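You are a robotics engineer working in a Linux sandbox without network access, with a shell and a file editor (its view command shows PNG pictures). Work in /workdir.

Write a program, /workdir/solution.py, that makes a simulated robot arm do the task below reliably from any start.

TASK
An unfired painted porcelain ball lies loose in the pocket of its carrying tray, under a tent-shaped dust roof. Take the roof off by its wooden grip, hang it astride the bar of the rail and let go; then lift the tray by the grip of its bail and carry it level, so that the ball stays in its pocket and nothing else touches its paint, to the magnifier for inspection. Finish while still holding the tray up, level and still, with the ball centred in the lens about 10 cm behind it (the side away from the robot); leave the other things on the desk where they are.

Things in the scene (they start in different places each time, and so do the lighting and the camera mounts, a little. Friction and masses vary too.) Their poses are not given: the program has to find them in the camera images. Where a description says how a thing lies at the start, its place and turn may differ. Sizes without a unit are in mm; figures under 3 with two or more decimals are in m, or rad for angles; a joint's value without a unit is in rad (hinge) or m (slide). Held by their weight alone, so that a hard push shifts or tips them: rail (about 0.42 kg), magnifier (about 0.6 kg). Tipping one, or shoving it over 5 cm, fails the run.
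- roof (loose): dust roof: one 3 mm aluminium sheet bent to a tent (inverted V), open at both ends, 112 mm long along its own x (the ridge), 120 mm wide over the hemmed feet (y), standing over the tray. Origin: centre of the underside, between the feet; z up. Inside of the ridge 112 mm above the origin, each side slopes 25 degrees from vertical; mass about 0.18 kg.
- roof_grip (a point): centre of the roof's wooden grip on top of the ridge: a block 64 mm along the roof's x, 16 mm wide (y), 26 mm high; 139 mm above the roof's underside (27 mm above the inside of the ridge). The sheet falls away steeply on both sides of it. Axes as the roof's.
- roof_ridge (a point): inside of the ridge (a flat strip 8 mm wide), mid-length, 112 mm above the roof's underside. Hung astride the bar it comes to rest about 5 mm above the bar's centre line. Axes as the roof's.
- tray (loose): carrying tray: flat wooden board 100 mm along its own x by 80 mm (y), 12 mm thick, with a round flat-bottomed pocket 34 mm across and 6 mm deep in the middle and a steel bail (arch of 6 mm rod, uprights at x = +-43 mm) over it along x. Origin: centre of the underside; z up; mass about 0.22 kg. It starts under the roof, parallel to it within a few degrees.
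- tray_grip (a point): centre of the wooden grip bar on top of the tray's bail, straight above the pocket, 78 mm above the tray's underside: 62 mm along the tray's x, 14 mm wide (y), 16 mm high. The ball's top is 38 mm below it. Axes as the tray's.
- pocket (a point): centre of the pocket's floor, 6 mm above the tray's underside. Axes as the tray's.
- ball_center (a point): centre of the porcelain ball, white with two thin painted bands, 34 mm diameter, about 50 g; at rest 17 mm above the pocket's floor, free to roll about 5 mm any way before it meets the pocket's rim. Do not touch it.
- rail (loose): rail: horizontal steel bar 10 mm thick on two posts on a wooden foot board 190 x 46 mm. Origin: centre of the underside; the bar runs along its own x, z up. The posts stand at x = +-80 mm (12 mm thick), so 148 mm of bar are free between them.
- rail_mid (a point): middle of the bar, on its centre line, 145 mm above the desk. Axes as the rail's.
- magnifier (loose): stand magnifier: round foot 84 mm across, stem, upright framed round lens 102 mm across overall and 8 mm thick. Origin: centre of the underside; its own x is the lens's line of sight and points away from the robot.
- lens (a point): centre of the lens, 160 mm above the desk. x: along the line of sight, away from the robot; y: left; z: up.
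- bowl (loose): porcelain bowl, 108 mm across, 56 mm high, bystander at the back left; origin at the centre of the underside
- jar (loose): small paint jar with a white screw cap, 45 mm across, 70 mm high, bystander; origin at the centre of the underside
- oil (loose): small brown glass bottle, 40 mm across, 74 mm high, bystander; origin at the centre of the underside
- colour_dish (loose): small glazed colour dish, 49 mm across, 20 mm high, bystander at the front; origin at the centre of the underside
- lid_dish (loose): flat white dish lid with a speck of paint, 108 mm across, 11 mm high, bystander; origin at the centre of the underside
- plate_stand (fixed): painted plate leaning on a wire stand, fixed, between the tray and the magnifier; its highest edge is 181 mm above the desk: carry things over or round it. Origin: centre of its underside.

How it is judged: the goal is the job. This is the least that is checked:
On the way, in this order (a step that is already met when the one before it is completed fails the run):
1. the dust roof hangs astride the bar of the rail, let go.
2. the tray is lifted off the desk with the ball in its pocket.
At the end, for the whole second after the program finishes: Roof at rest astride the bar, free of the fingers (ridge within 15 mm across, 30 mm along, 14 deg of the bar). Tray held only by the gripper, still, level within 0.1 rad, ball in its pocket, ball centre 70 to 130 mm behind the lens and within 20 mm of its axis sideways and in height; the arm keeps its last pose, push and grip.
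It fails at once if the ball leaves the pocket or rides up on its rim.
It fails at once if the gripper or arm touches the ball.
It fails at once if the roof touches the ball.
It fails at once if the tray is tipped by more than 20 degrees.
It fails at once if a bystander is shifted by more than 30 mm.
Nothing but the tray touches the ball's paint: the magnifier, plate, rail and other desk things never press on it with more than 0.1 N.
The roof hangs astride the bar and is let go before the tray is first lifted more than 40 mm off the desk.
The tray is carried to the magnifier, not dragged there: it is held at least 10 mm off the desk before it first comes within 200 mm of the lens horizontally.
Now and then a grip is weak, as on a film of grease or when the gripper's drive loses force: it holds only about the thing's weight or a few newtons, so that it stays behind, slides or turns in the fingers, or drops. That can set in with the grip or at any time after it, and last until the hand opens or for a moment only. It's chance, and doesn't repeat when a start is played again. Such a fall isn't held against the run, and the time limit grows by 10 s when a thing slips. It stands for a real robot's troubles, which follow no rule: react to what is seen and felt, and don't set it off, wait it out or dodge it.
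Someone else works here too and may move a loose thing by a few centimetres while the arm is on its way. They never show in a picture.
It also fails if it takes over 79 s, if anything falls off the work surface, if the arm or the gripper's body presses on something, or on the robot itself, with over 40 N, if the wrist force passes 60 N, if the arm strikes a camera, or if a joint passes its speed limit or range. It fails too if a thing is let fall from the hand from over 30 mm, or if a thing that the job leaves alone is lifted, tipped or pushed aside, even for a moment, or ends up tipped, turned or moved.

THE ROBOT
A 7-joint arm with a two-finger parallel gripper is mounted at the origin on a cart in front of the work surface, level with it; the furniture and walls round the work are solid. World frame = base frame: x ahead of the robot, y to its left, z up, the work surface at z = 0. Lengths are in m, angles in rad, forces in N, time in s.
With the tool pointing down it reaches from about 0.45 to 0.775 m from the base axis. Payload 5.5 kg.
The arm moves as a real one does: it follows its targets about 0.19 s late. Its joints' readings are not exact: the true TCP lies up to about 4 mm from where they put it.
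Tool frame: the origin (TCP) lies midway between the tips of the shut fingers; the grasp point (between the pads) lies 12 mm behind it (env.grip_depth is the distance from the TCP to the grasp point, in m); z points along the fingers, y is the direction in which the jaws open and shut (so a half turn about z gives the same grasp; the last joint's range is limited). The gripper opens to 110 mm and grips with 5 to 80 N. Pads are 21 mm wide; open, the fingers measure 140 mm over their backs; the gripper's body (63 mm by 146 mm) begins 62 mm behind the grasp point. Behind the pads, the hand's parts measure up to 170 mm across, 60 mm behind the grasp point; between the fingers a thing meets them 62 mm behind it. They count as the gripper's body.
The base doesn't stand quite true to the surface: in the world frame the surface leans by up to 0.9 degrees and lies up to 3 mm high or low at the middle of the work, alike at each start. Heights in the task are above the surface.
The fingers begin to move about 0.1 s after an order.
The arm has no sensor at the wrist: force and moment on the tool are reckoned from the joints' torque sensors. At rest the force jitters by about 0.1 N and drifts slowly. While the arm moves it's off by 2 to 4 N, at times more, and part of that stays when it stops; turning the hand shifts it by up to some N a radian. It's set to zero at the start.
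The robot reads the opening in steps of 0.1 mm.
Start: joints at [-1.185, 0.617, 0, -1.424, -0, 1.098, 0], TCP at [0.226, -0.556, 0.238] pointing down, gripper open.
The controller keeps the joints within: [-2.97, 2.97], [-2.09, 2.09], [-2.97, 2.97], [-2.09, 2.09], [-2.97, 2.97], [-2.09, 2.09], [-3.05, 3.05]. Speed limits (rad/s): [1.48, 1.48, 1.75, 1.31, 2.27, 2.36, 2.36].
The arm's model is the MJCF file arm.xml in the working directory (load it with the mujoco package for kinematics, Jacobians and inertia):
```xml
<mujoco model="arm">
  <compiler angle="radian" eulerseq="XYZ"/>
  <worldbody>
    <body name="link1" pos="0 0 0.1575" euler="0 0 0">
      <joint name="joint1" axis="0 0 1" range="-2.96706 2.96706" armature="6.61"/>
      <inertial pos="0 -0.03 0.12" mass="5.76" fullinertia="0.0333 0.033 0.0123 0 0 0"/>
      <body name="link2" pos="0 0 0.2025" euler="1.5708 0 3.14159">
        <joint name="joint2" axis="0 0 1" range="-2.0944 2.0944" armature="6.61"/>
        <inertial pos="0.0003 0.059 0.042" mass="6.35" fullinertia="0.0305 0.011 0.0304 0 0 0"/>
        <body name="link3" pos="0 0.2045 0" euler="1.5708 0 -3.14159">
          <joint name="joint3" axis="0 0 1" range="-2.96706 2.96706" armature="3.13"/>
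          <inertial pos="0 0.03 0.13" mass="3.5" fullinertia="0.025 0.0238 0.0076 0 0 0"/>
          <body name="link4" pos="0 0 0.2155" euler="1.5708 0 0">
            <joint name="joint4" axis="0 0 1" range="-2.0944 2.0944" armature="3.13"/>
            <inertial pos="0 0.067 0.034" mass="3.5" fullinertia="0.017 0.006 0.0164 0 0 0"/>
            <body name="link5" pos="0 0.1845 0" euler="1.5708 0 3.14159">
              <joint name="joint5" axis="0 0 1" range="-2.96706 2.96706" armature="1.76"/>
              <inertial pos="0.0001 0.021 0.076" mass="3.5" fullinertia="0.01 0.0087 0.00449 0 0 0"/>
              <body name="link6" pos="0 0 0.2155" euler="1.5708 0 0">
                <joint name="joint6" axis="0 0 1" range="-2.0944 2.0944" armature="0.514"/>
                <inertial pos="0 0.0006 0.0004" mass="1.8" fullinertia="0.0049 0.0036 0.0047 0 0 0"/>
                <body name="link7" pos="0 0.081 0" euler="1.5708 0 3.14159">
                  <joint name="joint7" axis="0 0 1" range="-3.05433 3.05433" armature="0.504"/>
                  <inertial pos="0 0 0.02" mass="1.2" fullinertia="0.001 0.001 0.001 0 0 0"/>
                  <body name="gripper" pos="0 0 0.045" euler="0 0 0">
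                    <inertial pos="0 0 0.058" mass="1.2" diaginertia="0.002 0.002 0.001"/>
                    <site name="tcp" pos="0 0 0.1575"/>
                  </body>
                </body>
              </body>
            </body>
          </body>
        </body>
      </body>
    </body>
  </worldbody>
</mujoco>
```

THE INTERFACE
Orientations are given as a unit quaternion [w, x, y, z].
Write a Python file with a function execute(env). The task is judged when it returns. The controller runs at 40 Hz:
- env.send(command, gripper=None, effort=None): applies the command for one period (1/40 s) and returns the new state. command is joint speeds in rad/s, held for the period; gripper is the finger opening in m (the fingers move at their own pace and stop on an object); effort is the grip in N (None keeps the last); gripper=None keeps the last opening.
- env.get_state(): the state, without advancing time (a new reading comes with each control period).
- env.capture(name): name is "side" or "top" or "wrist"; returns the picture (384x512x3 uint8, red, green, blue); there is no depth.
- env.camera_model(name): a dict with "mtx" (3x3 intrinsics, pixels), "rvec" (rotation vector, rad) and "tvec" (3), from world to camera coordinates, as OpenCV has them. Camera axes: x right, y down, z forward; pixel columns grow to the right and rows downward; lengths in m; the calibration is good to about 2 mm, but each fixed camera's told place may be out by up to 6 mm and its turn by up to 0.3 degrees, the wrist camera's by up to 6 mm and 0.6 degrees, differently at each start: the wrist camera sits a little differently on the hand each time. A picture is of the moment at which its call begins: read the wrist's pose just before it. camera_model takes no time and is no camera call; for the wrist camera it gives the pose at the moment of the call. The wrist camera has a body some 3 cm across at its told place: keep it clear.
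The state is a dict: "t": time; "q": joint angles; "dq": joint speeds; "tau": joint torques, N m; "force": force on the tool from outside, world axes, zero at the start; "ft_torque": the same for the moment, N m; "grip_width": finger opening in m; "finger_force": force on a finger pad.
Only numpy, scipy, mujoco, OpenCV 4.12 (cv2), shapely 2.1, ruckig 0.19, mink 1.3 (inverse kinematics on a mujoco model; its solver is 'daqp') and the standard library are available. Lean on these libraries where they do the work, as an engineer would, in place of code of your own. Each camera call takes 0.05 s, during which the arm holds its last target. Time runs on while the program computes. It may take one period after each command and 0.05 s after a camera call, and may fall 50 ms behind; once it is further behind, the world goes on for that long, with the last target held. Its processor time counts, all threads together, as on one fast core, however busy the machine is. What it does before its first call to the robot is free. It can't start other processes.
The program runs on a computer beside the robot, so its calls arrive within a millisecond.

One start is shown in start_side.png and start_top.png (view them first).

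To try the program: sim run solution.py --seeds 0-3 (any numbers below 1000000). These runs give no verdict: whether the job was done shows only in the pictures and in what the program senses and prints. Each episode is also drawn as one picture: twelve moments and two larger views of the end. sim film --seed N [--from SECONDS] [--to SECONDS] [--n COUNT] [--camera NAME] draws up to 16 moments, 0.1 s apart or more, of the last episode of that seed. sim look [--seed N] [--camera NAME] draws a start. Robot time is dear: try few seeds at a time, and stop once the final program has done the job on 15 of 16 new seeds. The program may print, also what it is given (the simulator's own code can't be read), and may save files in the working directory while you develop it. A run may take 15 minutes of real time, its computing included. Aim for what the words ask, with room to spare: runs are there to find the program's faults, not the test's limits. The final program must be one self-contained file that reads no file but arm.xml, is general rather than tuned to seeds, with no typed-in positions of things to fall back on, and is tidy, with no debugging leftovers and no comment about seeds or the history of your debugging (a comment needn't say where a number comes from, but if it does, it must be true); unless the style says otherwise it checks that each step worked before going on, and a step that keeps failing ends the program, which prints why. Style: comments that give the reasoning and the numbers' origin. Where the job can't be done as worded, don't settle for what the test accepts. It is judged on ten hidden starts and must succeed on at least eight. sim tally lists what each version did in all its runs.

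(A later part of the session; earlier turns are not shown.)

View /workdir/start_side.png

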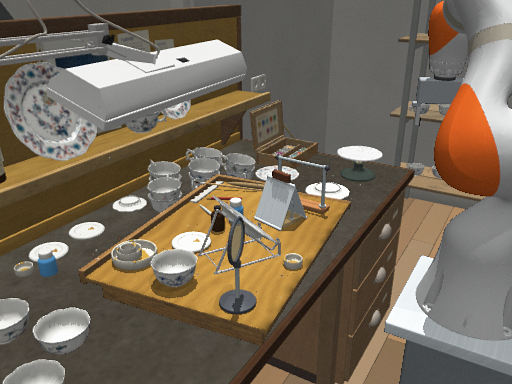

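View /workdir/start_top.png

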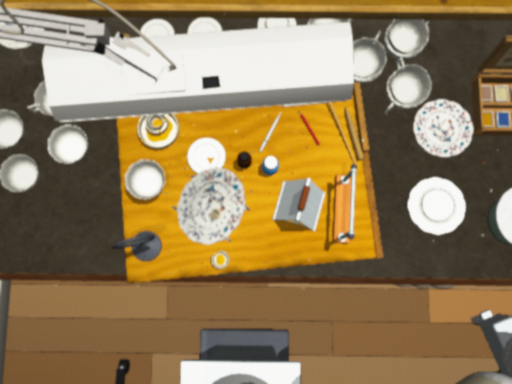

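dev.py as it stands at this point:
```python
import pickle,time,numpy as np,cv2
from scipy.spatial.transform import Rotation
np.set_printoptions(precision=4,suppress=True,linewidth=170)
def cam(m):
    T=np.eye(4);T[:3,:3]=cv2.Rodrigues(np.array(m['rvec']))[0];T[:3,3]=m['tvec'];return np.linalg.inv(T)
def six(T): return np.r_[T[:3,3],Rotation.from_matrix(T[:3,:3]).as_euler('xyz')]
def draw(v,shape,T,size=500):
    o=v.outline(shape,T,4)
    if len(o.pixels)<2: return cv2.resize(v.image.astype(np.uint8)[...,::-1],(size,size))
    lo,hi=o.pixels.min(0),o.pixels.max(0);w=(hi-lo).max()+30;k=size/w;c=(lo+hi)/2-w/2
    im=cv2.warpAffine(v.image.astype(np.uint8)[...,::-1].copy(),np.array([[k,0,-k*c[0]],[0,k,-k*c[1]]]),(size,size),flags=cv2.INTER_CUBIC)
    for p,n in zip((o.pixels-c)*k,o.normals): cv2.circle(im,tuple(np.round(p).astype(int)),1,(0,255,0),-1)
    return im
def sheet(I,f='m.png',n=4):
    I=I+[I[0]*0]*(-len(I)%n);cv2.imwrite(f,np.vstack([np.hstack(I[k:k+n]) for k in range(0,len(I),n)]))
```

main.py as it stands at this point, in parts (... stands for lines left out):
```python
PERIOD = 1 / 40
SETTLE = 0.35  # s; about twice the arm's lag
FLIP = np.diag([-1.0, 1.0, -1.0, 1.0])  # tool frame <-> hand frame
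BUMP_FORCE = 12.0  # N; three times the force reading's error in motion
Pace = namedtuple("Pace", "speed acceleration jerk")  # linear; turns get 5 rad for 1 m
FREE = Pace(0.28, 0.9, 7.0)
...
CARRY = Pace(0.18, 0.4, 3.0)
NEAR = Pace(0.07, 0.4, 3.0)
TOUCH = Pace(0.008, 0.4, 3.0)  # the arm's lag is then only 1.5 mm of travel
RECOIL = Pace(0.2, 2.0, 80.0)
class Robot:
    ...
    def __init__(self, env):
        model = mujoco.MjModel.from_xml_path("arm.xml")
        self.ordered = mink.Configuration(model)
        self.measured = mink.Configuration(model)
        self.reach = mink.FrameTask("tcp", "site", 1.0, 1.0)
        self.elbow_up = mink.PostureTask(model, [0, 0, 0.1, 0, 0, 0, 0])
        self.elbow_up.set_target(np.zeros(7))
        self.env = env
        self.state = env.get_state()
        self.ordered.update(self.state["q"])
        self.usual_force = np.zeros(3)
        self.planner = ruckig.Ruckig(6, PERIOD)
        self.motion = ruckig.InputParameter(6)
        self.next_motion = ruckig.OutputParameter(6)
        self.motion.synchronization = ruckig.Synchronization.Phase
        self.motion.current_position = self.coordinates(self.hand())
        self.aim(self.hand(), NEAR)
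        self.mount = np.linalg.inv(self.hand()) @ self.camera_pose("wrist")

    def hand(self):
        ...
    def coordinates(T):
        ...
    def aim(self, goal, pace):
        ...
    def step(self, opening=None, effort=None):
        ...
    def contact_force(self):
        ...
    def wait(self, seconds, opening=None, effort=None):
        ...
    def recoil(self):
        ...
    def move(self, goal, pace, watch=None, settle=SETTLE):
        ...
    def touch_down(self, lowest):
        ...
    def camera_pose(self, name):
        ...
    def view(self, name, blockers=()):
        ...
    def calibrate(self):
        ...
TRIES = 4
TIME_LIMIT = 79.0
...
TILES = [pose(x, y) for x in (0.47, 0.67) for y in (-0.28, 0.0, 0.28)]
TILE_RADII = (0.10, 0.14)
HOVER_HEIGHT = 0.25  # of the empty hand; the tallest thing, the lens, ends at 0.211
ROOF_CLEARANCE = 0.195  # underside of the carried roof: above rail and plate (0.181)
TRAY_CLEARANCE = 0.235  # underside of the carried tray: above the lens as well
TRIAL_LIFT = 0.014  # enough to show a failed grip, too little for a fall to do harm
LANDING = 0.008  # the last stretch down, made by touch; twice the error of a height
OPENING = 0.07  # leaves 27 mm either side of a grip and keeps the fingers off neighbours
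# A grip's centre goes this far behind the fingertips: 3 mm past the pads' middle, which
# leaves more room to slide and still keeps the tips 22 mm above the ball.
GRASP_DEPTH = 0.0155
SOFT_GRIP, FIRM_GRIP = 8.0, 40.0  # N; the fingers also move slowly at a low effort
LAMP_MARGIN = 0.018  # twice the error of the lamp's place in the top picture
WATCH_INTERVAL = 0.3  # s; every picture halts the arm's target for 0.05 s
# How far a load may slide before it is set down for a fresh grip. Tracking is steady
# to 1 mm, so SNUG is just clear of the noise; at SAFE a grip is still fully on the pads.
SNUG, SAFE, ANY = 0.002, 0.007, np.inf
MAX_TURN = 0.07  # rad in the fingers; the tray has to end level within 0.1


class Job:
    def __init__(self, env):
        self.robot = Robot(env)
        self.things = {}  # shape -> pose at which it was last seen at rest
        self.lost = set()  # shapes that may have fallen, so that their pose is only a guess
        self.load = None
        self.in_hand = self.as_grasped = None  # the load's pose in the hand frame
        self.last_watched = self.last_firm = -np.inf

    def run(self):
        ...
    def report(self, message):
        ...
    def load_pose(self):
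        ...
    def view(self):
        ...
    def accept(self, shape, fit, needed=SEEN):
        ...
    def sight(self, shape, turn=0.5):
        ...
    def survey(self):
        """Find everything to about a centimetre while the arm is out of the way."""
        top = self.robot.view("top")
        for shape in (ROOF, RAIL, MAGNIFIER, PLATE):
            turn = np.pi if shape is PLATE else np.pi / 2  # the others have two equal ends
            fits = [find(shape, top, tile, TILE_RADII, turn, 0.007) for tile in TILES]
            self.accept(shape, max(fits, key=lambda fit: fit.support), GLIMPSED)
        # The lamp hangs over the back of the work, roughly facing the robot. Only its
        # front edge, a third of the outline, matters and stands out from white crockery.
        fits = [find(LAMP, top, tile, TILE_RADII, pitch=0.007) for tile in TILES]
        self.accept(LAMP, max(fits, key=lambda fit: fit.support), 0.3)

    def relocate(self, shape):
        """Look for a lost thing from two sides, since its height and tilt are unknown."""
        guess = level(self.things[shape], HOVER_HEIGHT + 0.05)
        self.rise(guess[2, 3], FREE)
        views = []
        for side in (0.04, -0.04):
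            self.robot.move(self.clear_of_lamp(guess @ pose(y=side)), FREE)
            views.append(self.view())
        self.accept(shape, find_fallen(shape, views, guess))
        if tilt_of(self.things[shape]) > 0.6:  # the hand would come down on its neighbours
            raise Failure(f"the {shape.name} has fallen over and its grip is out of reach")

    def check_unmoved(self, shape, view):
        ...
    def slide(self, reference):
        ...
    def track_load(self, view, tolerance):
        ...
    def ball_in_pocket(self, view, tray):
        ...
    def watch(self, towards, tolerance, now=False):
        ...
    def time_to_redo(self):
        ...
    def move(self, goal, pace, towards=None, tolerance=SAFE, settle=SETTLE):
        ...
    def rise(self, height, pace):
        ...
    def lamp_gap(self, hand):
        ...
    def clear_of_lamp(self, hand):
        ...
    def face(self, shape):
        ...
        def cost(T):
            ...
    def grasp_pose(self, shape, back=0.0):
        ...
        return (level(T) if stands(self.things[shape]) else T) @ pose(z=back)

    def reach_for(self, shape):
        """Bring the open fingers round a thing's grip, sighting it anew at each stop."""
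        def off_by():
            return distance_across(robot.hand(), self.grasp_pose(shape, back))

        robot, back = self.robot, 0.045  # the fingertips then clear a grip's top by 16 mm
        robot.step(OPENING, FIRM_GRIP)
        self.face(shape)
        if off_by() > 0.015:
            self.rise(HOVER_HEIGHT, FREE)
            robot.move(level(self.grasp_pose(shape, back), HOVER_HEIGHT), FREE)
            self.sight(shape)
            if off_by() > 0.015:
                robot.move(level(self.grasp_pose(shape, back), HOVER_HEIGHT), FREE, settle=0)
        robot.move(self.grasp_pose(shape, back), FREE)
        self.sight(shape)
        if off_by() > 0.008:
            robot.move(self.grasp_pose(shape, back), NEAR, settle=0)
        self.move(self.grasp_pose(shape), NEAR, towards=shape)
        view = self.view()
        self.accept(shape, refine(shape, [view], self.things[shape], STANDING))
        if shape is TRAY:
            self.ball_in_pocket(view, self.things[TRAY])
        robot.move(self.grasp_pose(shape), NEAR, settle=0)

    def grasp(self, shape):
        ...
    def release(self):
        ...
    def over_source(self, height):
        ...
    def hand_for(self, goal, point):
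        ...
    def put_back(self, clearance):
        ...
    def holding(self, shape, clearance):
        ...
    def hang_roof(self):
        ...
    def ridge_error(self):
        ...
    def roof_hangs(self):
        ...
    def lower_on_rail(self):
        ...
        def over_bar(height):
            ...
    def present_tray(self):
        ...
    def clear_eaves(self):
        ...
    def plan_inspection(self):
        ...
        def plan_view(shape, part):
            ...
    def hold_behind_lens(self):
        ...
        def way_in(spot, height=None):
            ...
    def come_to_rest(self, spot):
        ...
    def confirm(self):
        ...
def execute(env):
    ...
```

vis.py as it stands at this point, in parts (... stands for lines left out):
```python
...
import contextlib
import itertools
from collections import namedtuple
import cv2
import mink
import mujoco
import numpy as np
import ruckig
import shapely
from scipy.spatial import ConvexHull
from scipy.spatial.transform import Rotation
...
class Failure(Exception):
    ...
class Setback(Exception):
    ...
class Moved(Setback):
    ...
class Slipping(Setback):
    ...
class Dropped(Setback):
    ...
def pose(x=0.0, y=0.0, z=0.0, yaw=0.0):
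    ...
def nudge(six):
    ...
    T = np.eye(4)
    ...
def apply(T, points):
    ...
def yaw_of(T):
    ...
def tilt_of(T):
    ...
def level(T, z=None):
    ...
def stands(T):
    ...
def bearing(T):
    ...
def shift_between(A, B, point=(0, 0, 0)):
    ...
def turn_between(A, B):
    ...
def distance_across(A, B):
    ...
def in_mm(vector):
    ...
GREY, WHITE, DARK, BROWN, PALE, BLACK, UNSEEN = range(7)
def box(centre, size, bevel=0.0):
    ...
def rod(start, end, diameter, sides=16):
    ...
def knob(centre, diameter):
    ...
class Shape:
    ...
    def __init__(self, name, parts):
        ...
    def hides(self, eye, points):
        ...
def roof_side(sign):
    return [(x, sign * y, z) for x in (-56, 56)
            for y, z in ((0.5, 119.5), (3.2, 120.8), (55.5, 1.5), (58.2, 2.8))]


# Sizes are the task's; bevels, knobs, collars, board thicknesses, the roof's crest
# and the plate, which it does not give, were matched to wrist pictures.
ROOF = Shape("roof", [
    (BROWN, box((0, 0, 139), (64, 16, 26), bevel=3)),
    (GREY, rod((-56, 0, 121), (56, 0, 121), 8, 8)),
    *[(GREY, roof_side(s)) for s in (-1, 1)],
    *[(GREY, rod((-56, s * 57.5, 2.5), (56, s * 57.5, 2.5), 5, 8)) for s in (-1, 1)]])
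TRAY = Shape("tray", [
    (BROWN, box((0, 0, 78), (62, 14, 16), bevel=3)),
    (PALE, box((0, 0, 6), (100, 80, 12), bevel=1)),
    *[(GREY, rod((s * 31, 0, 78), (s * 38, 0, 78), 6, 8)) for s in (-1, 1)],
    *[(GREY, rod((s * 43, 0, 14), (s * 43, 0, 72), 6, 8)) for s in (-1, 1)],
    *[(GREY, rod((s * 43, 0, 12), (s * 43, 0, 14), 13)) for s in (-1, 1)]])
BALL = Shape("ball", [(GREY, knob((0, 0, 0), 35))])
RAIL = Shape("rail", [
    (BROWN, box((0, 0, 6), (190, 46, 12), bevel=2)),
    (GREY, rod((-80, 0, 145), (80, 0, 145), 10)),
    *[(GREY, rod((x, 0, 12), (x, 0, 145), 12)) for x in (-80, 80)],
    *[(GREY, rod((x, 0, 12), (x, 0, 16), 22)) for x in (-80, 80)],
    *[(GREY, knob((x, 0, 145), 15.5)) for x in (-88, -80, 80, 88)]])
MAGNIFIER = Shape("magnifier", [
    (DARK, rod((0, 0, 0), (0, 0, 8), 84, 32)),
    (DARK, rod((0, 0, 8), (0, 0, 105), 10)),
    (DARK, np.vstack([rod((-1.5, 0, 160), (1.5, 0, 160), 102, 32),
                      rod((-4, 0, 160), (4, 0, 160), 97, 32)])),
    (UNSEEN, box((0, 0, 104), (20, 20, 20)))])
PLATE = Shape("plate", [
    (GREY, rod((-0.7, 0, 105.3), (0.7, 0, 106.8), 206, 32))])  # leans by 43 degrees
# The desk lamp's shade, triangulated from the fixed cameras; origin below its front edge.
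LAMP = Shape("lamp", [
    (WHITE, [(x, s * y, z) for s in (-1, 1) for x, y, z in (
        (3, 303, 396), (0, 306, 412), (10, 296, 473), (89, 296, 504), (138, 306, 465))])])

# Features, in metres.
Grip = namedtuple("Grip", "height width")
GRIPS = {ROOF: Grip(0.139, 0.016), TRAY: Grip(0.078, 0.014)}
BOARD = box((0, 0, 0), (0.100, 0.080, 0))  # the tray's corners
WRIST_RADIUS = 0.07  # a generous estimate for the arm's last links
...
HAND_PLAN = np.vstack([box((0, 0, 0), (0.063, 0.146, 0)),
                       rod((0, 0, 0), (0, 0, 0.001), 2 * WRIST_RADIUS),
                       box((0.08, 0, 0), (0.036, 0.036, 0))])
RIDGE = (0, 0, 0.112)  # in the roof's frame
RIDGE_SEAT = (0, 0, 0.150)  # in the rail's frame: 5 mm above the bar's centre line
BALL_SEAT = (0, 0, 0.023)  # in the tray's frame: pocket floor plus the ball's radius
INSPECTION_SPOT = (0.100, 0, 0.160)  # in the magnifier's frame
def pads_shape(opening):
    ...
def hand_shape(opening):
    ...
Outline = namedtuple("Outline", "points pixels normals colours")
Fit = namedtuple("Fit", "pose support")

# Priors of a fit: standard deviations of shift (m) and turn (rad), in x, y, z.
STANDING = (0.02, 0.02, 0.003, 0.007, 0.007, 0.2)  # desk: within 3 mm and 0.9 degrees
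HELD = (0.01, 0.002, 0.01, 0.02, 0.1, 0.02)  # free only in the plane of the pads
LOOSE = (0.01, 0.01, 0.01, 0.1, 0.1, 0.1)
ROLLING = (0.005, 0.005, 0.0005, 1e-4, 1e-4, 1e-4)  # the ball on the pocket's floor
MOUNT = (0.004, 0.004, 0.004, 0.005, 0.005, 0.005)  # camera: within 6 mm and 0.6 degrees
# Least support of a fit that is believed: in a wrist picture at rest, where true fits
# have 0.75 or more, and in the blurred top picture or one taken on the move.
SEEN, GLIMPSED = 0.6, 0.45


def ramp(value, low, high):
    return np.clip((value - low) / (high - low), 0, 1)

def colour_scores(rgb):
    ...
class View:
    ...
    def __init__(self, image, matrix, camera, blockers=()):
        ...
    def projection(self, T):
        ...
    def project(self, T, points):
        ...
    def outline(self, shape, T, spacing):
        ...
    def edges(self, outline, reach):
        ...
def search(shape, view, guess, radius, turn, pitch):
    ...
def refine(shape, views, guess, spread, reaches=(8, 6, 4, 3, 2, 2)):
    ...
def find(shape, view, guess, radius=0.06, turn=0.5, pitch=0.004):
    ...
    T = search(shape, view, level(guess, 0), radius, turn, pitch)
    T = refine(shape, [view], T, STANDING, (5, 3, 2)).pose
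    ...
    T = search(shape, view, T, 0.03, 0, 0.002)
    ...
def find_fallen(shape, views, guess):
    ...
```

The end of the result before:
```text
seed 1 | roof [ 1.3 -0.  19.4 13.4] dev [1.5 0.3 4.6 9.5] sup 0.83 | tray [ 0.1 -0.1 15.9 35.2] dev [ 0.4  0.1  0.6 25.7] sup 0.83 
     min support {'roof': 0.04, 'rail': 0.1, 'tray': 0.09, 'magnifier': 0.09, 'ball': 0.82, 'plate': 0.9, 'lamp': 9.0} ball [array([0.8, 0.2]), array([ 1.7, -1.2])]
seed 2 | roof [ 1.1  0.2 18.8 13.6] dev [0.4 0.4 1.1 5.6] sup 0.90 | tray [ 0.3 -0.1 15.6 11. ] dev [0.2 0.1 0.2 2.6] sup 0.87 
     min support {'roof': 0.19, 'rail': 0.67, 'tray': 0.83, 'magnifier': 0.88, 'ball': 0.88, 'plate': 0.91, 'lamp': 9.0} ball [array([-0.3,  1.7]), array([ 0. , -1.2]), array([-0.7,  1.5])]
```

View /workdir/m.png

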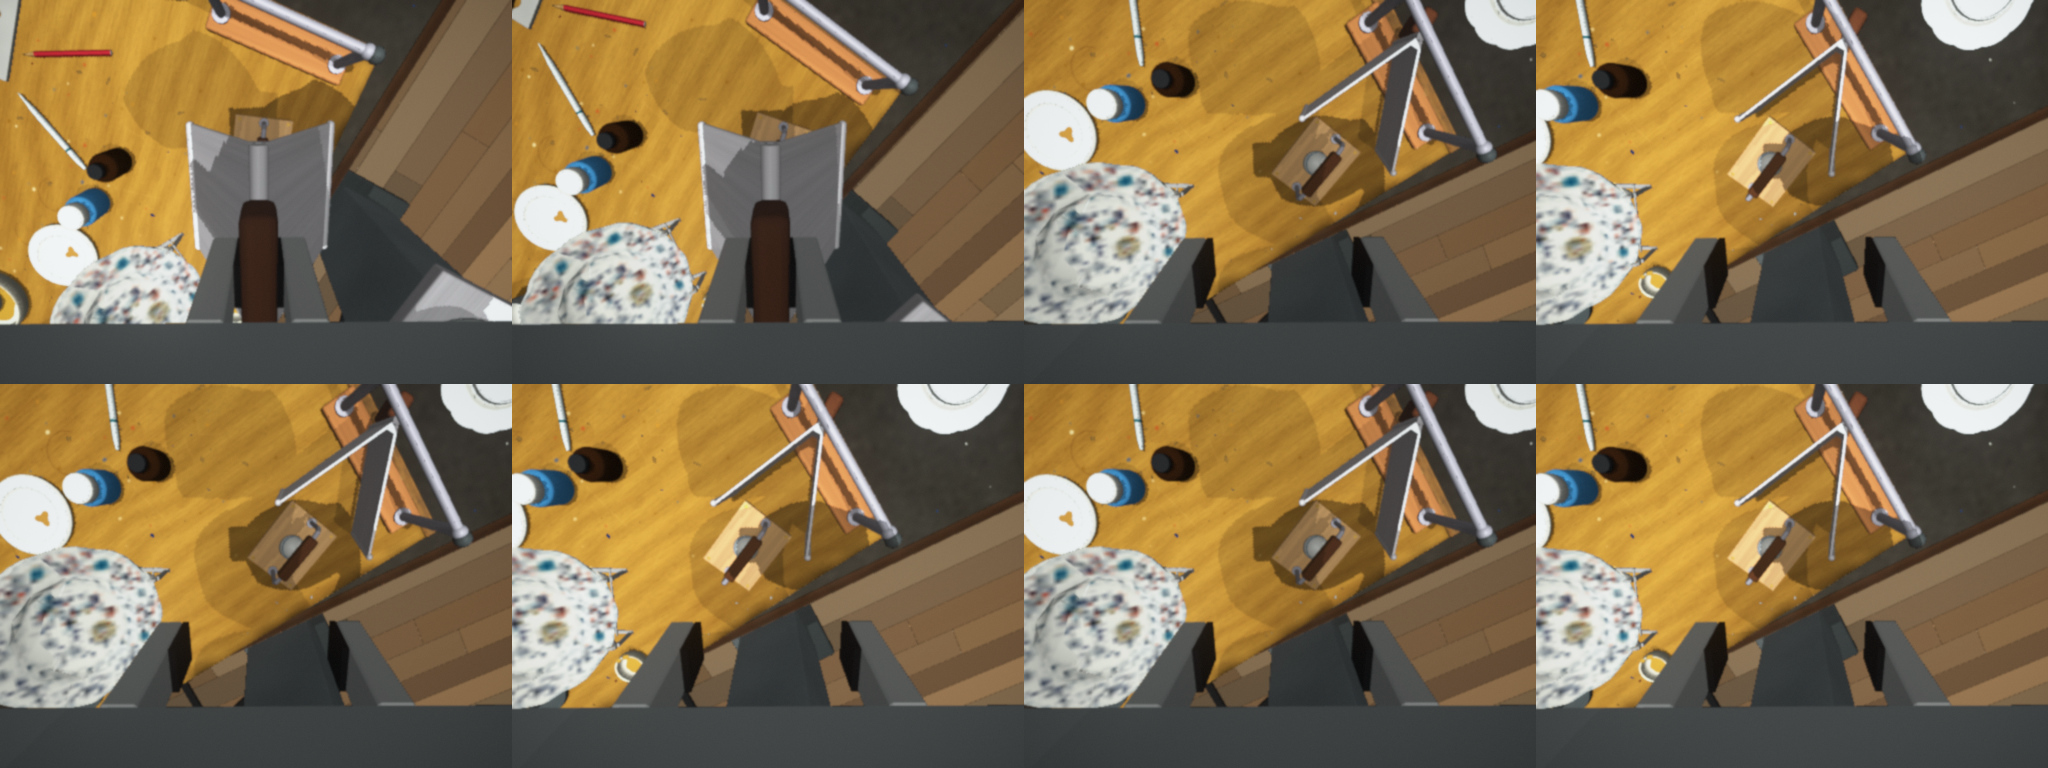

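```bash
cd /workdir; python - <<'E'
s=open('main.py').read()
s=s.replace("# the fingertips then clear a grip's top by 16 mm","# the fingertips then clear the taller grip by 16 mm")
s=s.replace('''Tracking is steady
# to 1 mm, so SNUG is just clear of the noise; at SAFE a grip is still fully on the pads.''','''SNUG is just clear of
# the tracking's noise of about 1 mm; at SAFE the tray's grip is still fully on the pads.''')
s=s.replace("front edge, a third of the outline, matters and stands out from white crockery.","front edge matters; much of the rest merges with the white crockery below.")
s=s.replace('''        self.accept(shape, find_fallen(shape, views, guess))
        if tilt_of(self.things[shape]) > 0.6:  # the hand would come down on its neighbours
            raise Failure(f"the {shape.name} has fallen over and its grip is out of reach")
''','''        fit = find_fallen(shape, views, guess)
        # At a steeper tilt the hand would come down on the neighbours.
        if fit.support < SEEN or tilt_of(fit.pose) > 0.6:
            raise Setback(f"the {shape.name} is not seen with its grip up; it may have toppled")
        self.accept(shape, fit)
''')
s=s.replace('''class Job:
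''','''class Job:
    """The steps of the task, and what is known about the things on the desk."""

''')
s=s.replace("        self.elbow_up = ","        # The spare seventh freedom is spent on keeping joint 3 at zero.\n        self.elbow_up = ")
open('main.py','w').write(s)
s=open('vis.py').read()
s=s.replace('''where true fits
# have 0.75 or more,''','''where true fits
# have about 0.9,''')
s=s.replace("# leans by 43 degrees\n#","# leans by 43 degrees\n#").replace("465))])])\n\n","465))])])\n\n")
open('vis.py','w').write(s)
E
cat vis.py main.py > solution.py; awk 'length>100' solution.py; wc -l solution.py; sed -n 1,215p solution.py; sim run solution.py --seeds 1000-1003
```

```text
974 solution.py
"""Hang the dust roof on the rail, then hold the ball's tray behind the magnifier.

Things are located by fitting the outline of their known shape to pictures: roughly
in the top camera, then closely in the wrist camera, whose error near the fingertips
is taken out by fitting the finger pads in the same way. The wrist camera keeps
watching during each approach and carry, so that a thing that is moved or slips is
noticed, and the step is redone.
"""
import contextlib
import itertools
from collections import namedtuple

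import cv2
import mink
import mujoco
import numpy as np
import ruckig
import shapely
from scipy.spatial import ConvexHull
from scipy.spatial.transform import Rotation

cv2.setNumThreads(1)  # processor time is charged for all threads together


class Failure(Exception):
    """The job cannot be finished; the message says why."""


class Setback(Exception):
    """A step went wrong in a way that is worth another try."""


class Moved(Setback):
    """A thing is not seen where it is expected."""


class Slipping(Setback):
    """The load is still between the fingers, but the grip has given way."""


class Dropped(Setback):
    """The load has left the fingers."""


# ------------------------------------------------------------------ poses (4x4)

def pose(x=0.0, y=0.0, z=0.0, yaw=0.0):
    return nudge(np.array([x, y, z, 0.0, 0.0, yaw]))


def nudge(six):
    """Pose from a shift and a rotation vector."""
    T = np.eye(4)
    T[:3, :3] = Rotation.from_rotvec(six[3:]).as_matrix()
    T[:3, 3] = six[:3]
    return T


def apply(T, points):
    return np.asarray(points) @ T[:3, :3].T + T[:3, 3]


def yaw_of(T):
    return np.arctan2(T[1, 0], T[0, 0])


def tilt_of(T):
    return np.arccos(np.clip(T[2, 2], -1.0, 1.0))


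def level(T, z=None):
    """T without its tilt, and at height z if that is given."""
    return pose(*T[:2, 3], T[2, 3] if z is None else z, yaw_of(T))


def stands(T):
    """Is a thing with this pose upright on the desk?"""
    return T[2, 3] < 0.012 and tilt_of(T) < 0.06


def bearing(T):
    return np.arctan2(T[1, 3], T[0, 3])


def shift_between(A, B, point=(0, 0, 0)):
    return apply(B, point) - apply(A, point)


def turn_between(A, B):
    return Rotation.from_matrix(A[:3, :3].T @ B[:3, :3]).magnitude()


def distance_across(A, B):
    return np.linalg.norm(shift_between(A, B)[:2])


def in_mm(vector):
    return f"{np.round(1000 * vector).astype(int).tolist()} mm"


# ------------------------------------------------------------------ shapes (mm)

# An UNSEEN part has no outline of its own; it only hides other parts.
GREY, WHITE, DARK, BROWN, PALE, BLACK, UNSEEN = range(7)


def box(centre, size, bevel=0.0):
    signs = np.array(list(itertools.product((-1, 1), repeat=3)))
    halves = np.array(size) / 2 - bevel * (1 - np.eye(3))
    return np.unique(np.vstack([centre + signs * half for half in halves]), axis=0)


def rod(start, end, diameter, sides=16):
    axis = np.subtract(end, start, dtype=float)
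    across = np.linalg.svd(axis[None])[2][1:]
    angle = np.arange(sides) * 2 * np.pi / sides
    rim = np.c_[np.cos(angle), np.sin(angle)] @ across * diameter / 2
    return np.vstack([start + rim, end + rim])


def knob(centre, diameter):
    return np.vstack([rod(np.add(centre, (-h, 0, 0)), np.add(centre, (h, 0, 0)),
                          np.sqrt(diameter ** 2 - 4 * h ** 2), 10)
                      for h in diameter * np.array([0.12, 0.35, 0.48])])


class Shape:
    """A rigid thing as convex parts, each given as (colour, corner points in mm)."""

    def __init__(self, name, parts):
        self.name = name
        self.parts = [(colour, np.array(points) / 1000) for colour, points in parts]
        self.faces = [np.unique(ConvexHull(points).equations.round(6), axis=0)
                      for _, points in self.parts]

    def hides(self, eye, points):
        """Parts x points: does the part cut the line of sight? All in the shape's frame."""
        result = []
        for faces in self.faces:
            rate = faces[:, :3] @ (points - eye).T + 1e-12
            crossing = -(faces[:, :3] @ eye + faces[:, 3])[:, None] / rate
            enter = np.where(rate < 0, crossing, 0).max(axis=0)
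            leave = np.where(rate > 0, crossing, 1).min(axis=0)
            result.append(enter < leave)
        return np.array(result)


def roof_side(sign):
    return [(x, sign * y, z) for x in (-56, 56)
            for y, z in ((0.5, 119.5), (3.2, 120.8), (55.5, 1.5), (58.2, 2.8))]


# Sizes are the task's; bevels, knobs, collars, board thicknesses, the roof's crest
# and the plate, which it does not give, were matched to wrist pictures.
ROOF = Shape("roof", [
    (BROWN, box((0, 0, 139), (64, 16, 26), bevel=3)),
    (GREY, rod((-56, 0, 121), (56, 0, 121), 8, 8)),
    *[(GREY, roof_side(s)) for s in (-1, 1)],
    *[(GREY, rod((-56, s * 57.5, 2.5), (56, s * 57.5, 2.5), 5, 8)) for s in (-1, 1)]])
TRAY = Shape("tray", [
    (BROWN, box((0, 0, 78), (62, 14, 16), bevel=3)),
    (PALE, box((0, 0, 6), (100, 80, 12), bevel=1)),
    *[(GREY, rod((s * 31, 0, 78), (s * 38, 0, 78), 6, 8)) for s in (-1, 1)],
    *[(GREY, rod((s * 43, 0, 14), (s * 43, 0, 72), 6, 8)) for s in (-1, 1)],
    *[(GREY, rod((s * 43, 0, 12), (s * 43, 0, 14), 13)) for s in (-1, 1)]])
BALL = Shape("ball", [(GREY, knob((0, 0, 0), 35))])
RAIL = Shape("rail", [
    (BROWN, box((0, 0, 6), (190, 46, 12), bevel=2)),
    (GREY, rod((-80, 0, 145), (80, 0, 145), 10)),
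    *[(GREY, rod((x, 0, 12), (x, 0, 145), 12)) for x in (-80, 80)],
    *[(GREY, rod((x, 0, 12), (x, 0, 16), 22)) for x in (-80, 80)],
    *[(GREY, knob((x, 0, 145), 15.5)) for x in (-88, -80, 80, 88)]])
MAGNIFIER = Shape("magnifier", [
    (DARK, rod((0, 0, 0), (0, 0, 8), 84, 32)),
    (DARK, rod((0, 0, 8), (0, 0, 105), 10)),
    (DARK, np.vstack([rod((-1.5, 0, 160), (1.5, 0, 160), 102, 32),
                      rod((-4, 0, 160), (4, 0, 160), 97, 32)])),
    (UNSEEN, box((0, 0, 104), (20, 20, 20)))])
PLATE = Shape("plate", [
    (GREY, rod((-0.7, 0, 105.3), (0.7, 0, 106.8), 206, 32))])  # leans by 43 degrees
# The desk lamp's shade, triangulated from the fixed cameras; origin below its front edge.
LAMP = Shape("lamp", [
    (WHITE, [(x, s * y, z) for s in (-1, 1) for x, y, z in (
        (3, 303, 396), (0, 306, 412), (10, 296, 473), (89, 296, 504), (138, 306, 465))])])

# Features, in metres.
Grip = namedtuple("Grip", "height width")
GRIPS = {ROOF: Grip(0.139, 0.016), TRAY: Grip(0.078, 0.014)}
BOARD = box((0, 0, 0), (0.100, 0.080, 0))  # the tray's corners
WRIST_RADIUS = 0.07  # a generous estimate for the arm's last links
# Seen from above: the gripper's body, the wrist, and the camera on its bracket.
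HAND_PLAN = np.vstack([box((0, 0, 0), (0.063, 0.146, 0)),
                       rod((0, 0, 0), (0, 0, 0.001), 2 * WRIST_RADIUS),
                       box((0.08, 0, 0), (0.036, 0.036, 0))])
RIDGE = (0, 0, 0.112)  # in the roof's frame
RIDGE_SEAT = (0, 0, 0.150)  # in the rail's frame: 5 mm above the bar's centre line
BALL_SEAT = (0, 0, 0.023)  # in the tray's frame: pocket floor plus the ball's radius
INSPECTION_SPOT = (0.100, 0, 0.160)  # in the magnifier's frame


def pads_shape(opening):
    """The finger pads in the hand frame: origin at the TCP, x to the camera, z up."""
    return Shape("pads", [(BLACK, box((0, s * (500 * opening + 1.5), 13), (21, 3, 26)))
                          for s in (-1, 1)])


def hand_shape(opening):
    """What the hand hides; the fingers oversize, lest their edges be taken for a grip's."""
    return Shape("hand", [
        *[(UNSEEN, box((0, s * (500 * opening + 9), 42), (25, 23, 88))) for s in (-1, 1)],
        (UNSEEN, box((0, 0, 96), (66, 170, 20)))])


# ------------------------------------------------------------------ vision

seed 1000: ran (40.83 s, 2.61 s of it while the program computed)
  peaks (forces smoothed over 0.04 s; joint_speed as a share of its limit): {'wrist_N': 11.09, 'joint_speed': 0.54}; upsets: ['rail was moved 30 mm at 3.5 s']
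  printed:
     21.7 s  the roof hangs [0, -1, -4] mm from the middle of the bar
     39.5 s  the ball is [0, 3, 0] mm from the spot 10 cm behind the lens; the tray leans by 0.019 rad
seed 1001: ran (38.49 s, 2.79 s of it while the program computed)
  peaks (forces smoothed over 0.04 s; joint_speed as a share of its limit): {'wrist_N': 13.17, 'joint_speed': 0.47}; upsets: ['rail was moved 31 mm at 6.6 s']
  printed:
     20.5 s  the roof hangs [-1, -2, -4] mm from the middle of the bar
     37.1 s  the ball is [0, 2, -1] mm from the spot 10 cm behind the lens; the tray leans by 0.008 rad
seed 1002: ran (48.56 s, 2.73 s of it while the program computed)
  peaks (forces smoothed over 0.04 s; joint_speed as a share of its limit): {'wrist_N': 11.61, 'joint_speed': 0.7}
  printed:
     22.4 s  the roof hangs [-1, -2, -3] mm from the middle of the bar
     33.0 s  present tray: the grip on the tray has lost force
     47.2 s  the ball is [-2, 4, -3] mm from the spot 10 cm behind the lens; the tray leans by 0.036 rad
seed 1003: ran (39.16 s, 2.56 s of it while the program computed)
  peaks (forces smoothed over 0.04 s; joint_speed as a share of its limit): {'wrist_N': 12.65, 'joint_speed': 0.46}; upsets: ['rail was moved 34 mm at 3.5 s']
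  printed:
     20.7 s  the roof hangs [0, -2, -5] mm from the middle of the bar
     37.8 s  the ball is [1, 3, -1] mm from the spot 10 cm behind the lens; the tray leans by 0.015 rad
seed 1000 drawn, picture: /workdir/pics/film_32_1000.png
seed 1001 drawn, picture: /workdir/pics/film_32_1001.png
seed 1002 drawn, picture: /workdir/pics/film_32_1002.png
seed 1003 drawn, picture: /workdir/pics/film_32_1003.png
4 run
```

```bash
cd /workdir; cp solution.py d/before.py; sed -i 's|^BALL = Shape("ball", \[(GREY, knob((0, 0, 0), 35))\])|&  # 1 mm over, to make up for the facets|' vis.py; cat vis.py main.py > solution.py; python -c "
import ast;print('same code:',ast.dump(ast.parse(open('solution.py').read()))==ast.dump(ast.parse(open('d/before.py').read())))"; sim run solution.py --seeds 1004-1009
```

View /workdir/pics/film_32_1002.png

```text
same code: True
seed 1004: ran (48.96 s, 2.71 s of it while the program computed)
  peaks (forces smoothed over 0.04 s; joint_speed as a share of its limit): {'wrist_N': 12.64, 'joint_speed': 0.51}; upsets: ['rail was moved 32 mm at 5.3 s']
  printed:
     13.2 s  hang roof: the grip on the roof has lost force
     30.8 s  the roof hangs [-1, -1, -4] mm from the middle of the bar
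     47.6 s  the ball is [3, 1, 0] mm from the spot 10 cm behind the lens; the tray leans by 0.001 rad
seed 1005: ran (39.98 s, 2.77 s of it while the program computed)
  peaks (forces smoothed over 0.04 s; joint_speed as a share of its limit): {'wrist_N': 8.61, 'joint_speed': 0.7}
  printed:
     22.0 s  the roof hangs [0, -1, -4] mm from the middle of the bar
     38.6 s  the ball is [-1, 3, 0] mm from the spot 10 cm behind the lens; the tray leans by 0.002 rad
seed 1006: ran (39.13 s, 2.56 s of it while the program computed)
  peaks (forces smoothed over 0.04 s; joint_speed as a share of its limit): {'wrist_N': 9.46, 'joint_speed': 0.54}; upsets: ['rail was moved 27 mm at 6.5 s']
  printed:
     21.1 s  the roof hangs [0, -2, -4] mm from the middle of the bar
     37.8 s  the ball is [-5, -1, -1] mm from the spot 10 cm behind the lens; the tray leans by 0.004 rad
seed 1007: ran (39.71 s, 2.73 s of it while the program computed)
  peaks (forces smoothed over 0.04 s; joint_speed as a share of its limit): {'wrist_N': 10.8, 'joint_speed': 0.72}; upsets: ['rail was moved 19 mm at 3.7 s']
  printed:
     21.6 s  the roof hangs [0, -2, -5] mm from the middle of the bar
     38.4 s  the ball is [1, 2, -1] mm from the spot 10 cm behind the lens; the tray leans by 0.006 rad
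seed 1008: ran (38.48 s, 2.83 s of it while the program computed)
  peaks (forces smoothed over 0.04 s; joint_speed as a share of its limit): {'wrist_N': 13.6, 'joint_speed': 0.46}; upsets: ['rail was moved 19 mm at 5.7 s']
  printed:
     21.1 s  the roof hangs [-1, -2, -4] mm from the middle of the bar
     37.1 s  the ball is [-2, 4, 0] mm from the spot 10 cm behind the lens; the tray leans by 0.004 rad
seed 1009: ran (38.71 s, 2.68 s of it while the program computed)
  peaks (forces smoothed over 0.04 s; joint_speed as a share of its limit): {'wrist_N': 12.04, 'joint_speed': 0.46}; upsets: ['rail was moved 32 mm at 5.4 s']
  printed:
     20.9 s  the roof hangs [-1, -2, -3] mm from the middle of the bar
     37.4 s  the ball is [-6, 5, -4] mm from the spot 10 cm behind the lens; the tray leans by 0.017 rad
seed 1004 drawn, picture: /workdir/pics/film_38_1004.png
seed 1005 drawn, picture: /workdir/pics/film_38_1005.png
seed 1006 drawn, picture: /workdir/pics/film_38_1006.png
seed 1007 drawn, picture: /workdir/pics/film_38_1007.png
seed 1008 drawn, picture: /workdir/pics/film_38_1008.png
seed 1009 drawn, picture: /workdir/pics/film_38_1009.png
6 run
```

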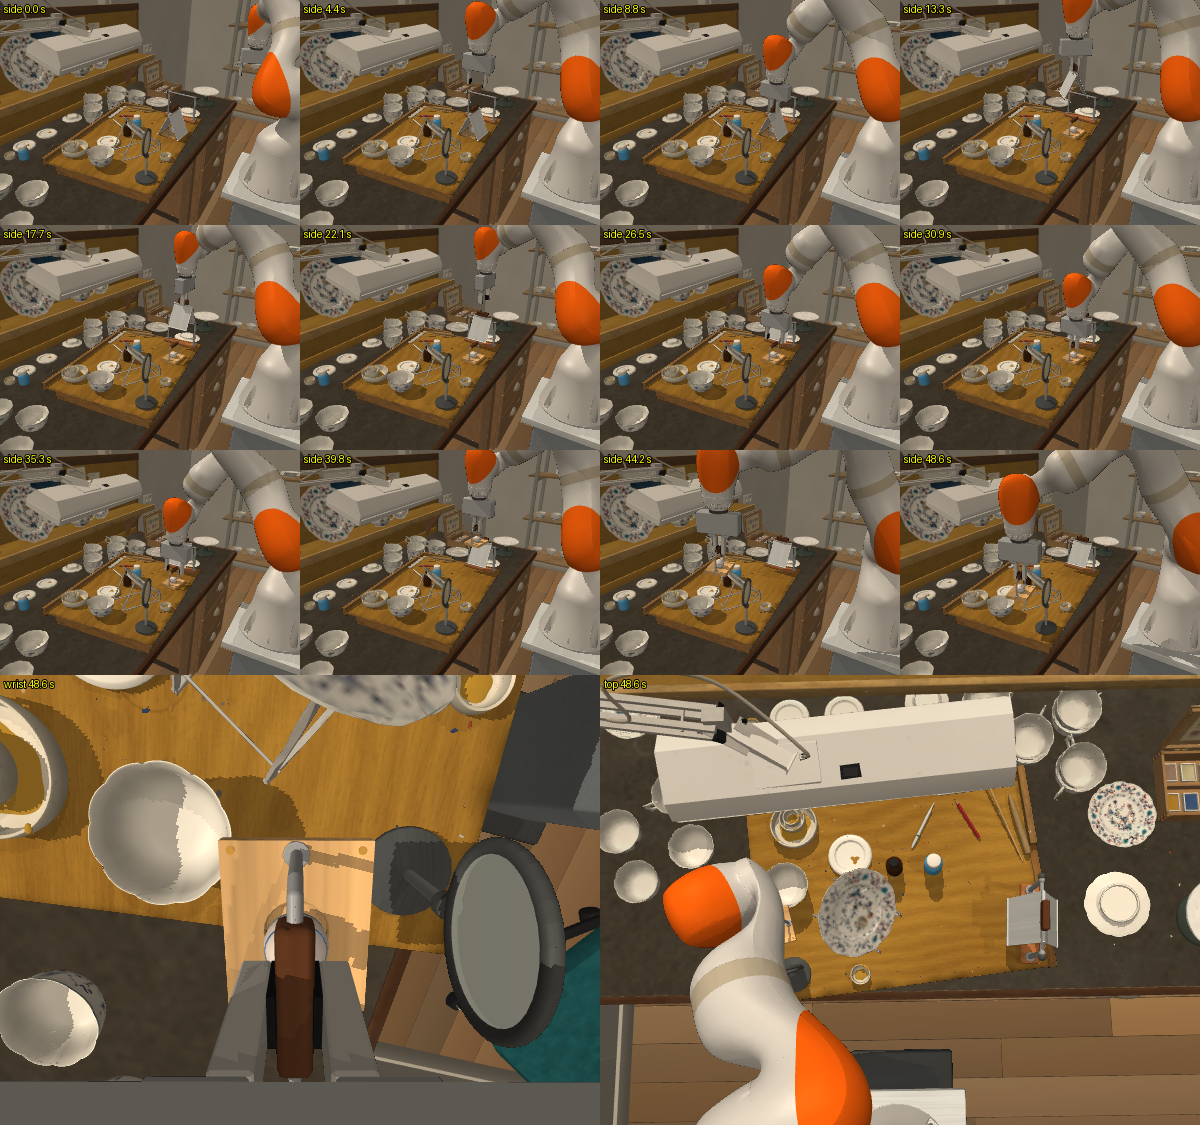

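```bash
cd /workdir; sim run solution.py --seeds 1010-1015; python - <<'E'
import glob,cv2,numpy as np
from dev import sheet
I=[]
for s in range(1000,1016):
    im=cv2.imread(sorted(glob.glob(f'pics/film_*_{s}.png'))[-1])[675:]
    im=cv2.resize(np.hstack([im[100:400,20:590],im[100:400,730:1090]]),(660,213),interpolation=cv2.INTER_AREA);cv2.putText(im,str(s),(4,18),0,.6,(0,0,255),2);I.append(im)
sheet(I,n=3)
E
sim tally | tail -30
```

View /workdir/m.png

```text
seed 1010: ran (38.83 s, 2.76 s of it while the program computed)
  peaks (forces smoothed over 0.04 s; joint_speed as a share of its limit): {'wrist_N': 10.23, 'joint_speed': 0.63}
  printed:
     21.4 s  the roof hangs [0, -2, -5] mm from the middle of the bar
     37.5 s  the ball is [4, 10, -1] mm from the spot 10 cm behind the lens; the tray leans by 0.003 rad
seed 1011: ran (38.58 s, 2.53 s of it while the program computed)
  peaks (forces smoothed over 0.04 s; joint_speed as a share of its limit): {'wrist_N': 16.24, 'joint_speed': 0.45}; upsets: ['rail was moved 32 mm at 6.1 s']
  printed:
     20.9 s  the roof hangs [0, -1, -3] mm from the middle of the bar
     37.2 s  the ball is [-6, -1, -2] mm from the spot 10 cm behind the lens; the tray leans by 0.004 rad
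seed 1012: ran (38.18 s, 2.68 s of it while the program computed)
  peaks (forces smoothed over 0.04 s; joint_speed as a share of its limit): {'wrist_N': 11.55, 'joint_speed': 0.5}
  printed:
     20.8 s  the roof hangs [-1, -1, -4] mm from the middle of the bar
     36.8 s  the ball is [1, 3, 0] mm from the spot 10 cm behind the lens; the tray leans by 0.009 rad
seed 1013: ran (39.55 s, 2.58 s of it while the program computed)
  peaks (forces smoothed over 0.04 s; joint_speed as a share of its limit): {'wrist_N': 8.38, 'joint_speed': 0.68}; upsets: ['rail was moved 30 mm at 5.3 s']
  printed:
     21.2 s  the roof hangs [0, -1, -4] mm from the middle of the bar
     38.2 s  the ball is [-6, -1, -2] mm from the spot 10 cm behind the lens; the tray leans by 0.006 rad
seed 1014: ran (40.39 s, 2.69 s of it while the program computed)
  peaks (forces smoothed over 0.04 s; joint_speed as a share of its limit): {'wrist_N': 9.93, 'joint_speed': 0.7}
  printed:
     21.9 s  the roof hangs [-1, -2, -4] mm from the middle of the bar
     39.0 s  the ball is [-1, -1, 0] mm from the spot 10 cm behind the lens; the tray leans by 0.013 rad
seed 1015: ran (45.61 s, 2.88 s of it while the program computed)
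  peaks (forces smoothed over 0.04 s; joint_speed as a share of its limit): {'wrist_N': 12.84, 'joint_speed': 0.45}; upsets: ['rail was moved 29 mm at 16.7 s']
  printed:
     17.0 s  lining up with the rail: the rail is not where it was
     27.9 s  the roof hangs [-1, -2, -4] mm from the middle of the bar
     44.3 s  the ball is [2, 2, -1] mm from the spot 10 cm behind the lens; the tray leans by 0.008 rad
seed 1010 drawn, picture: /workdir/pics/film_44_1010.png
seed 1011 drawn, picture: /workdir/pics/film_44_1011.png
seed 1012 drawn, picture: /workdir/pics/film_44_1012.png
seed 1013 drawn, picture: /workdir/pics/film_44_1013.png
seed 1014 drawn, picture: /workdir/pics/film_44_1014.png
seed 1015 drawn, picture: /workdir/pics/film_44_1015.png
6 run
version 1, probe0.py: 1 runs, on seeds 0; peak wrist force 0 N, highest fall 0 mm, largest shift of a thing to be left alone 0 mm
version 2, probe1.py: 1 runs, on seeds 0; peak wrist force 2 N, highest fall 0 mm, largest shift of a thing to be left alone 0 mm
version 3, probe2.py: 12 runs, on seeds 0-11; peak wrist force 0 N, highest fall 0 mm, largest shift of a thing to be left alone 0 mm
version 4, devrun.py: 1 runs, on seeds 0; peak wrist force 11 N, highest fall 1 mm, largest shift of a thing to be left alone 0 mm
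version 5, devrun.py: 4 runs, on seeds 3,5,7,10; peak wrist force 23 N, highest fall 2 mm, largest shift of a thing to be left alone 0 mm
version 6, devrun.py: 3 runs, on seeds 113,133,142; peak wrist force 41 N, highest fall 1 mm, largest shift of a thing to be left alone 0 mm
version 7, devrun.py: 3 runs, on seeds 7,107,113; peak wrist force 15 N, highest fall 1 mm, largest shift of a thing to be left alone 0 mm
version 8, devrun.py: 1 runs, on seeds 1; peak wrist force 12 N, highest fall 1 mm, largest shift of a thing to be left alone 0 mm
version 9, devrun.py: 1 runs, on seeds 2; peak wrist force 11 N, highest fall 47 mm, largest shift of a thing to be left alone 0 mm
version 10, devrun.py: 1 runs, on seeds 4; peak wrist force 3 N, highest fall 141 mm, largest shift of a thing to be left alone 0 mm
version 11, solution.py: 4 runs, on seeds 1000-1003; peak wrist force 13 N, highest fall 1 mm, largest shift of a thing to be left alone 0 mm
version 12, solution.py as it stands: 12 runs, on seeds 1004-1015; peak wrist force 16 N, highest fall 1 mm, largest shift of a thing to be left alone 0 mm
```

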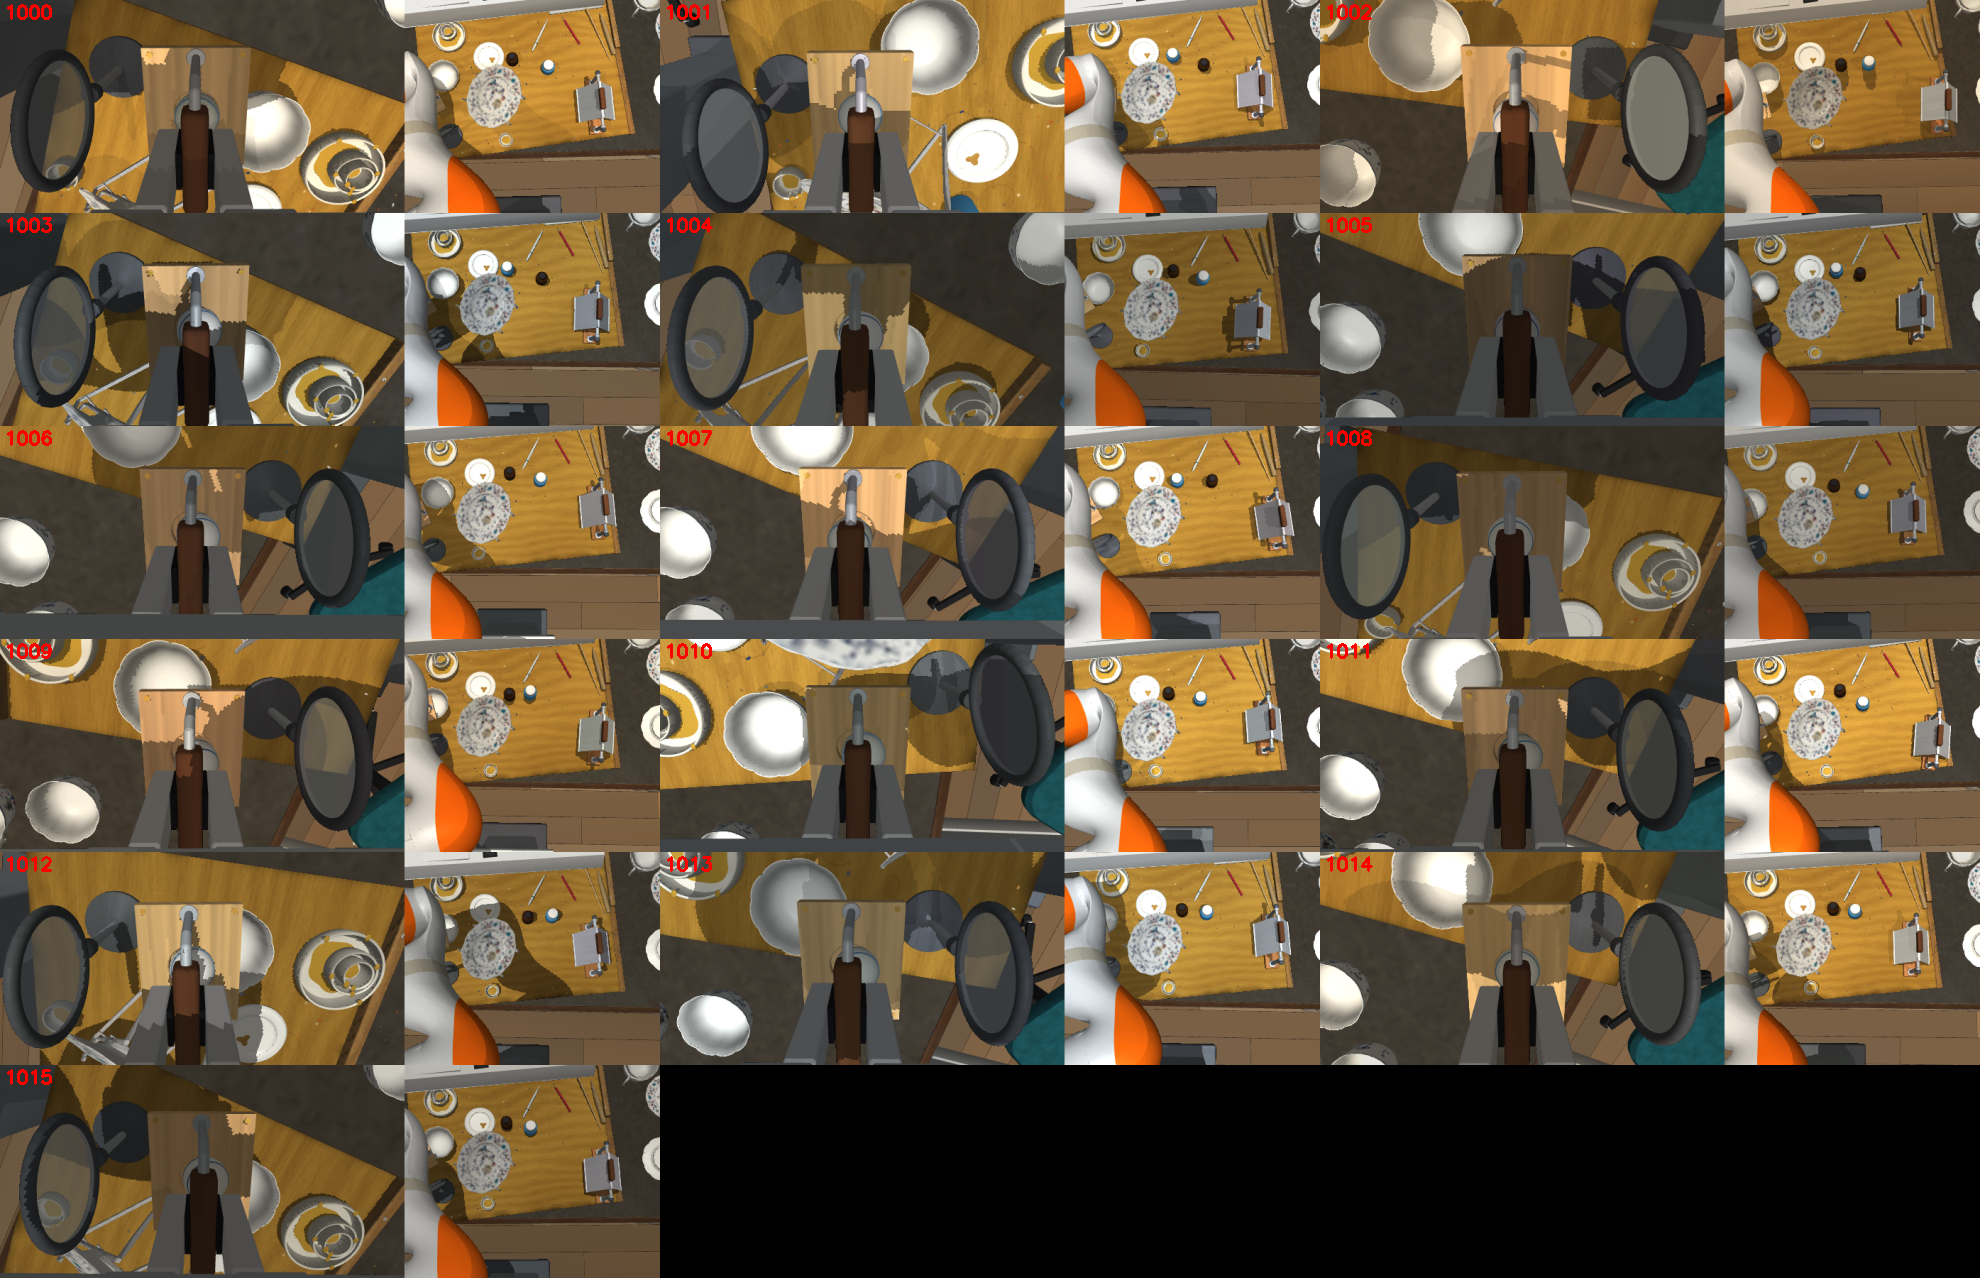

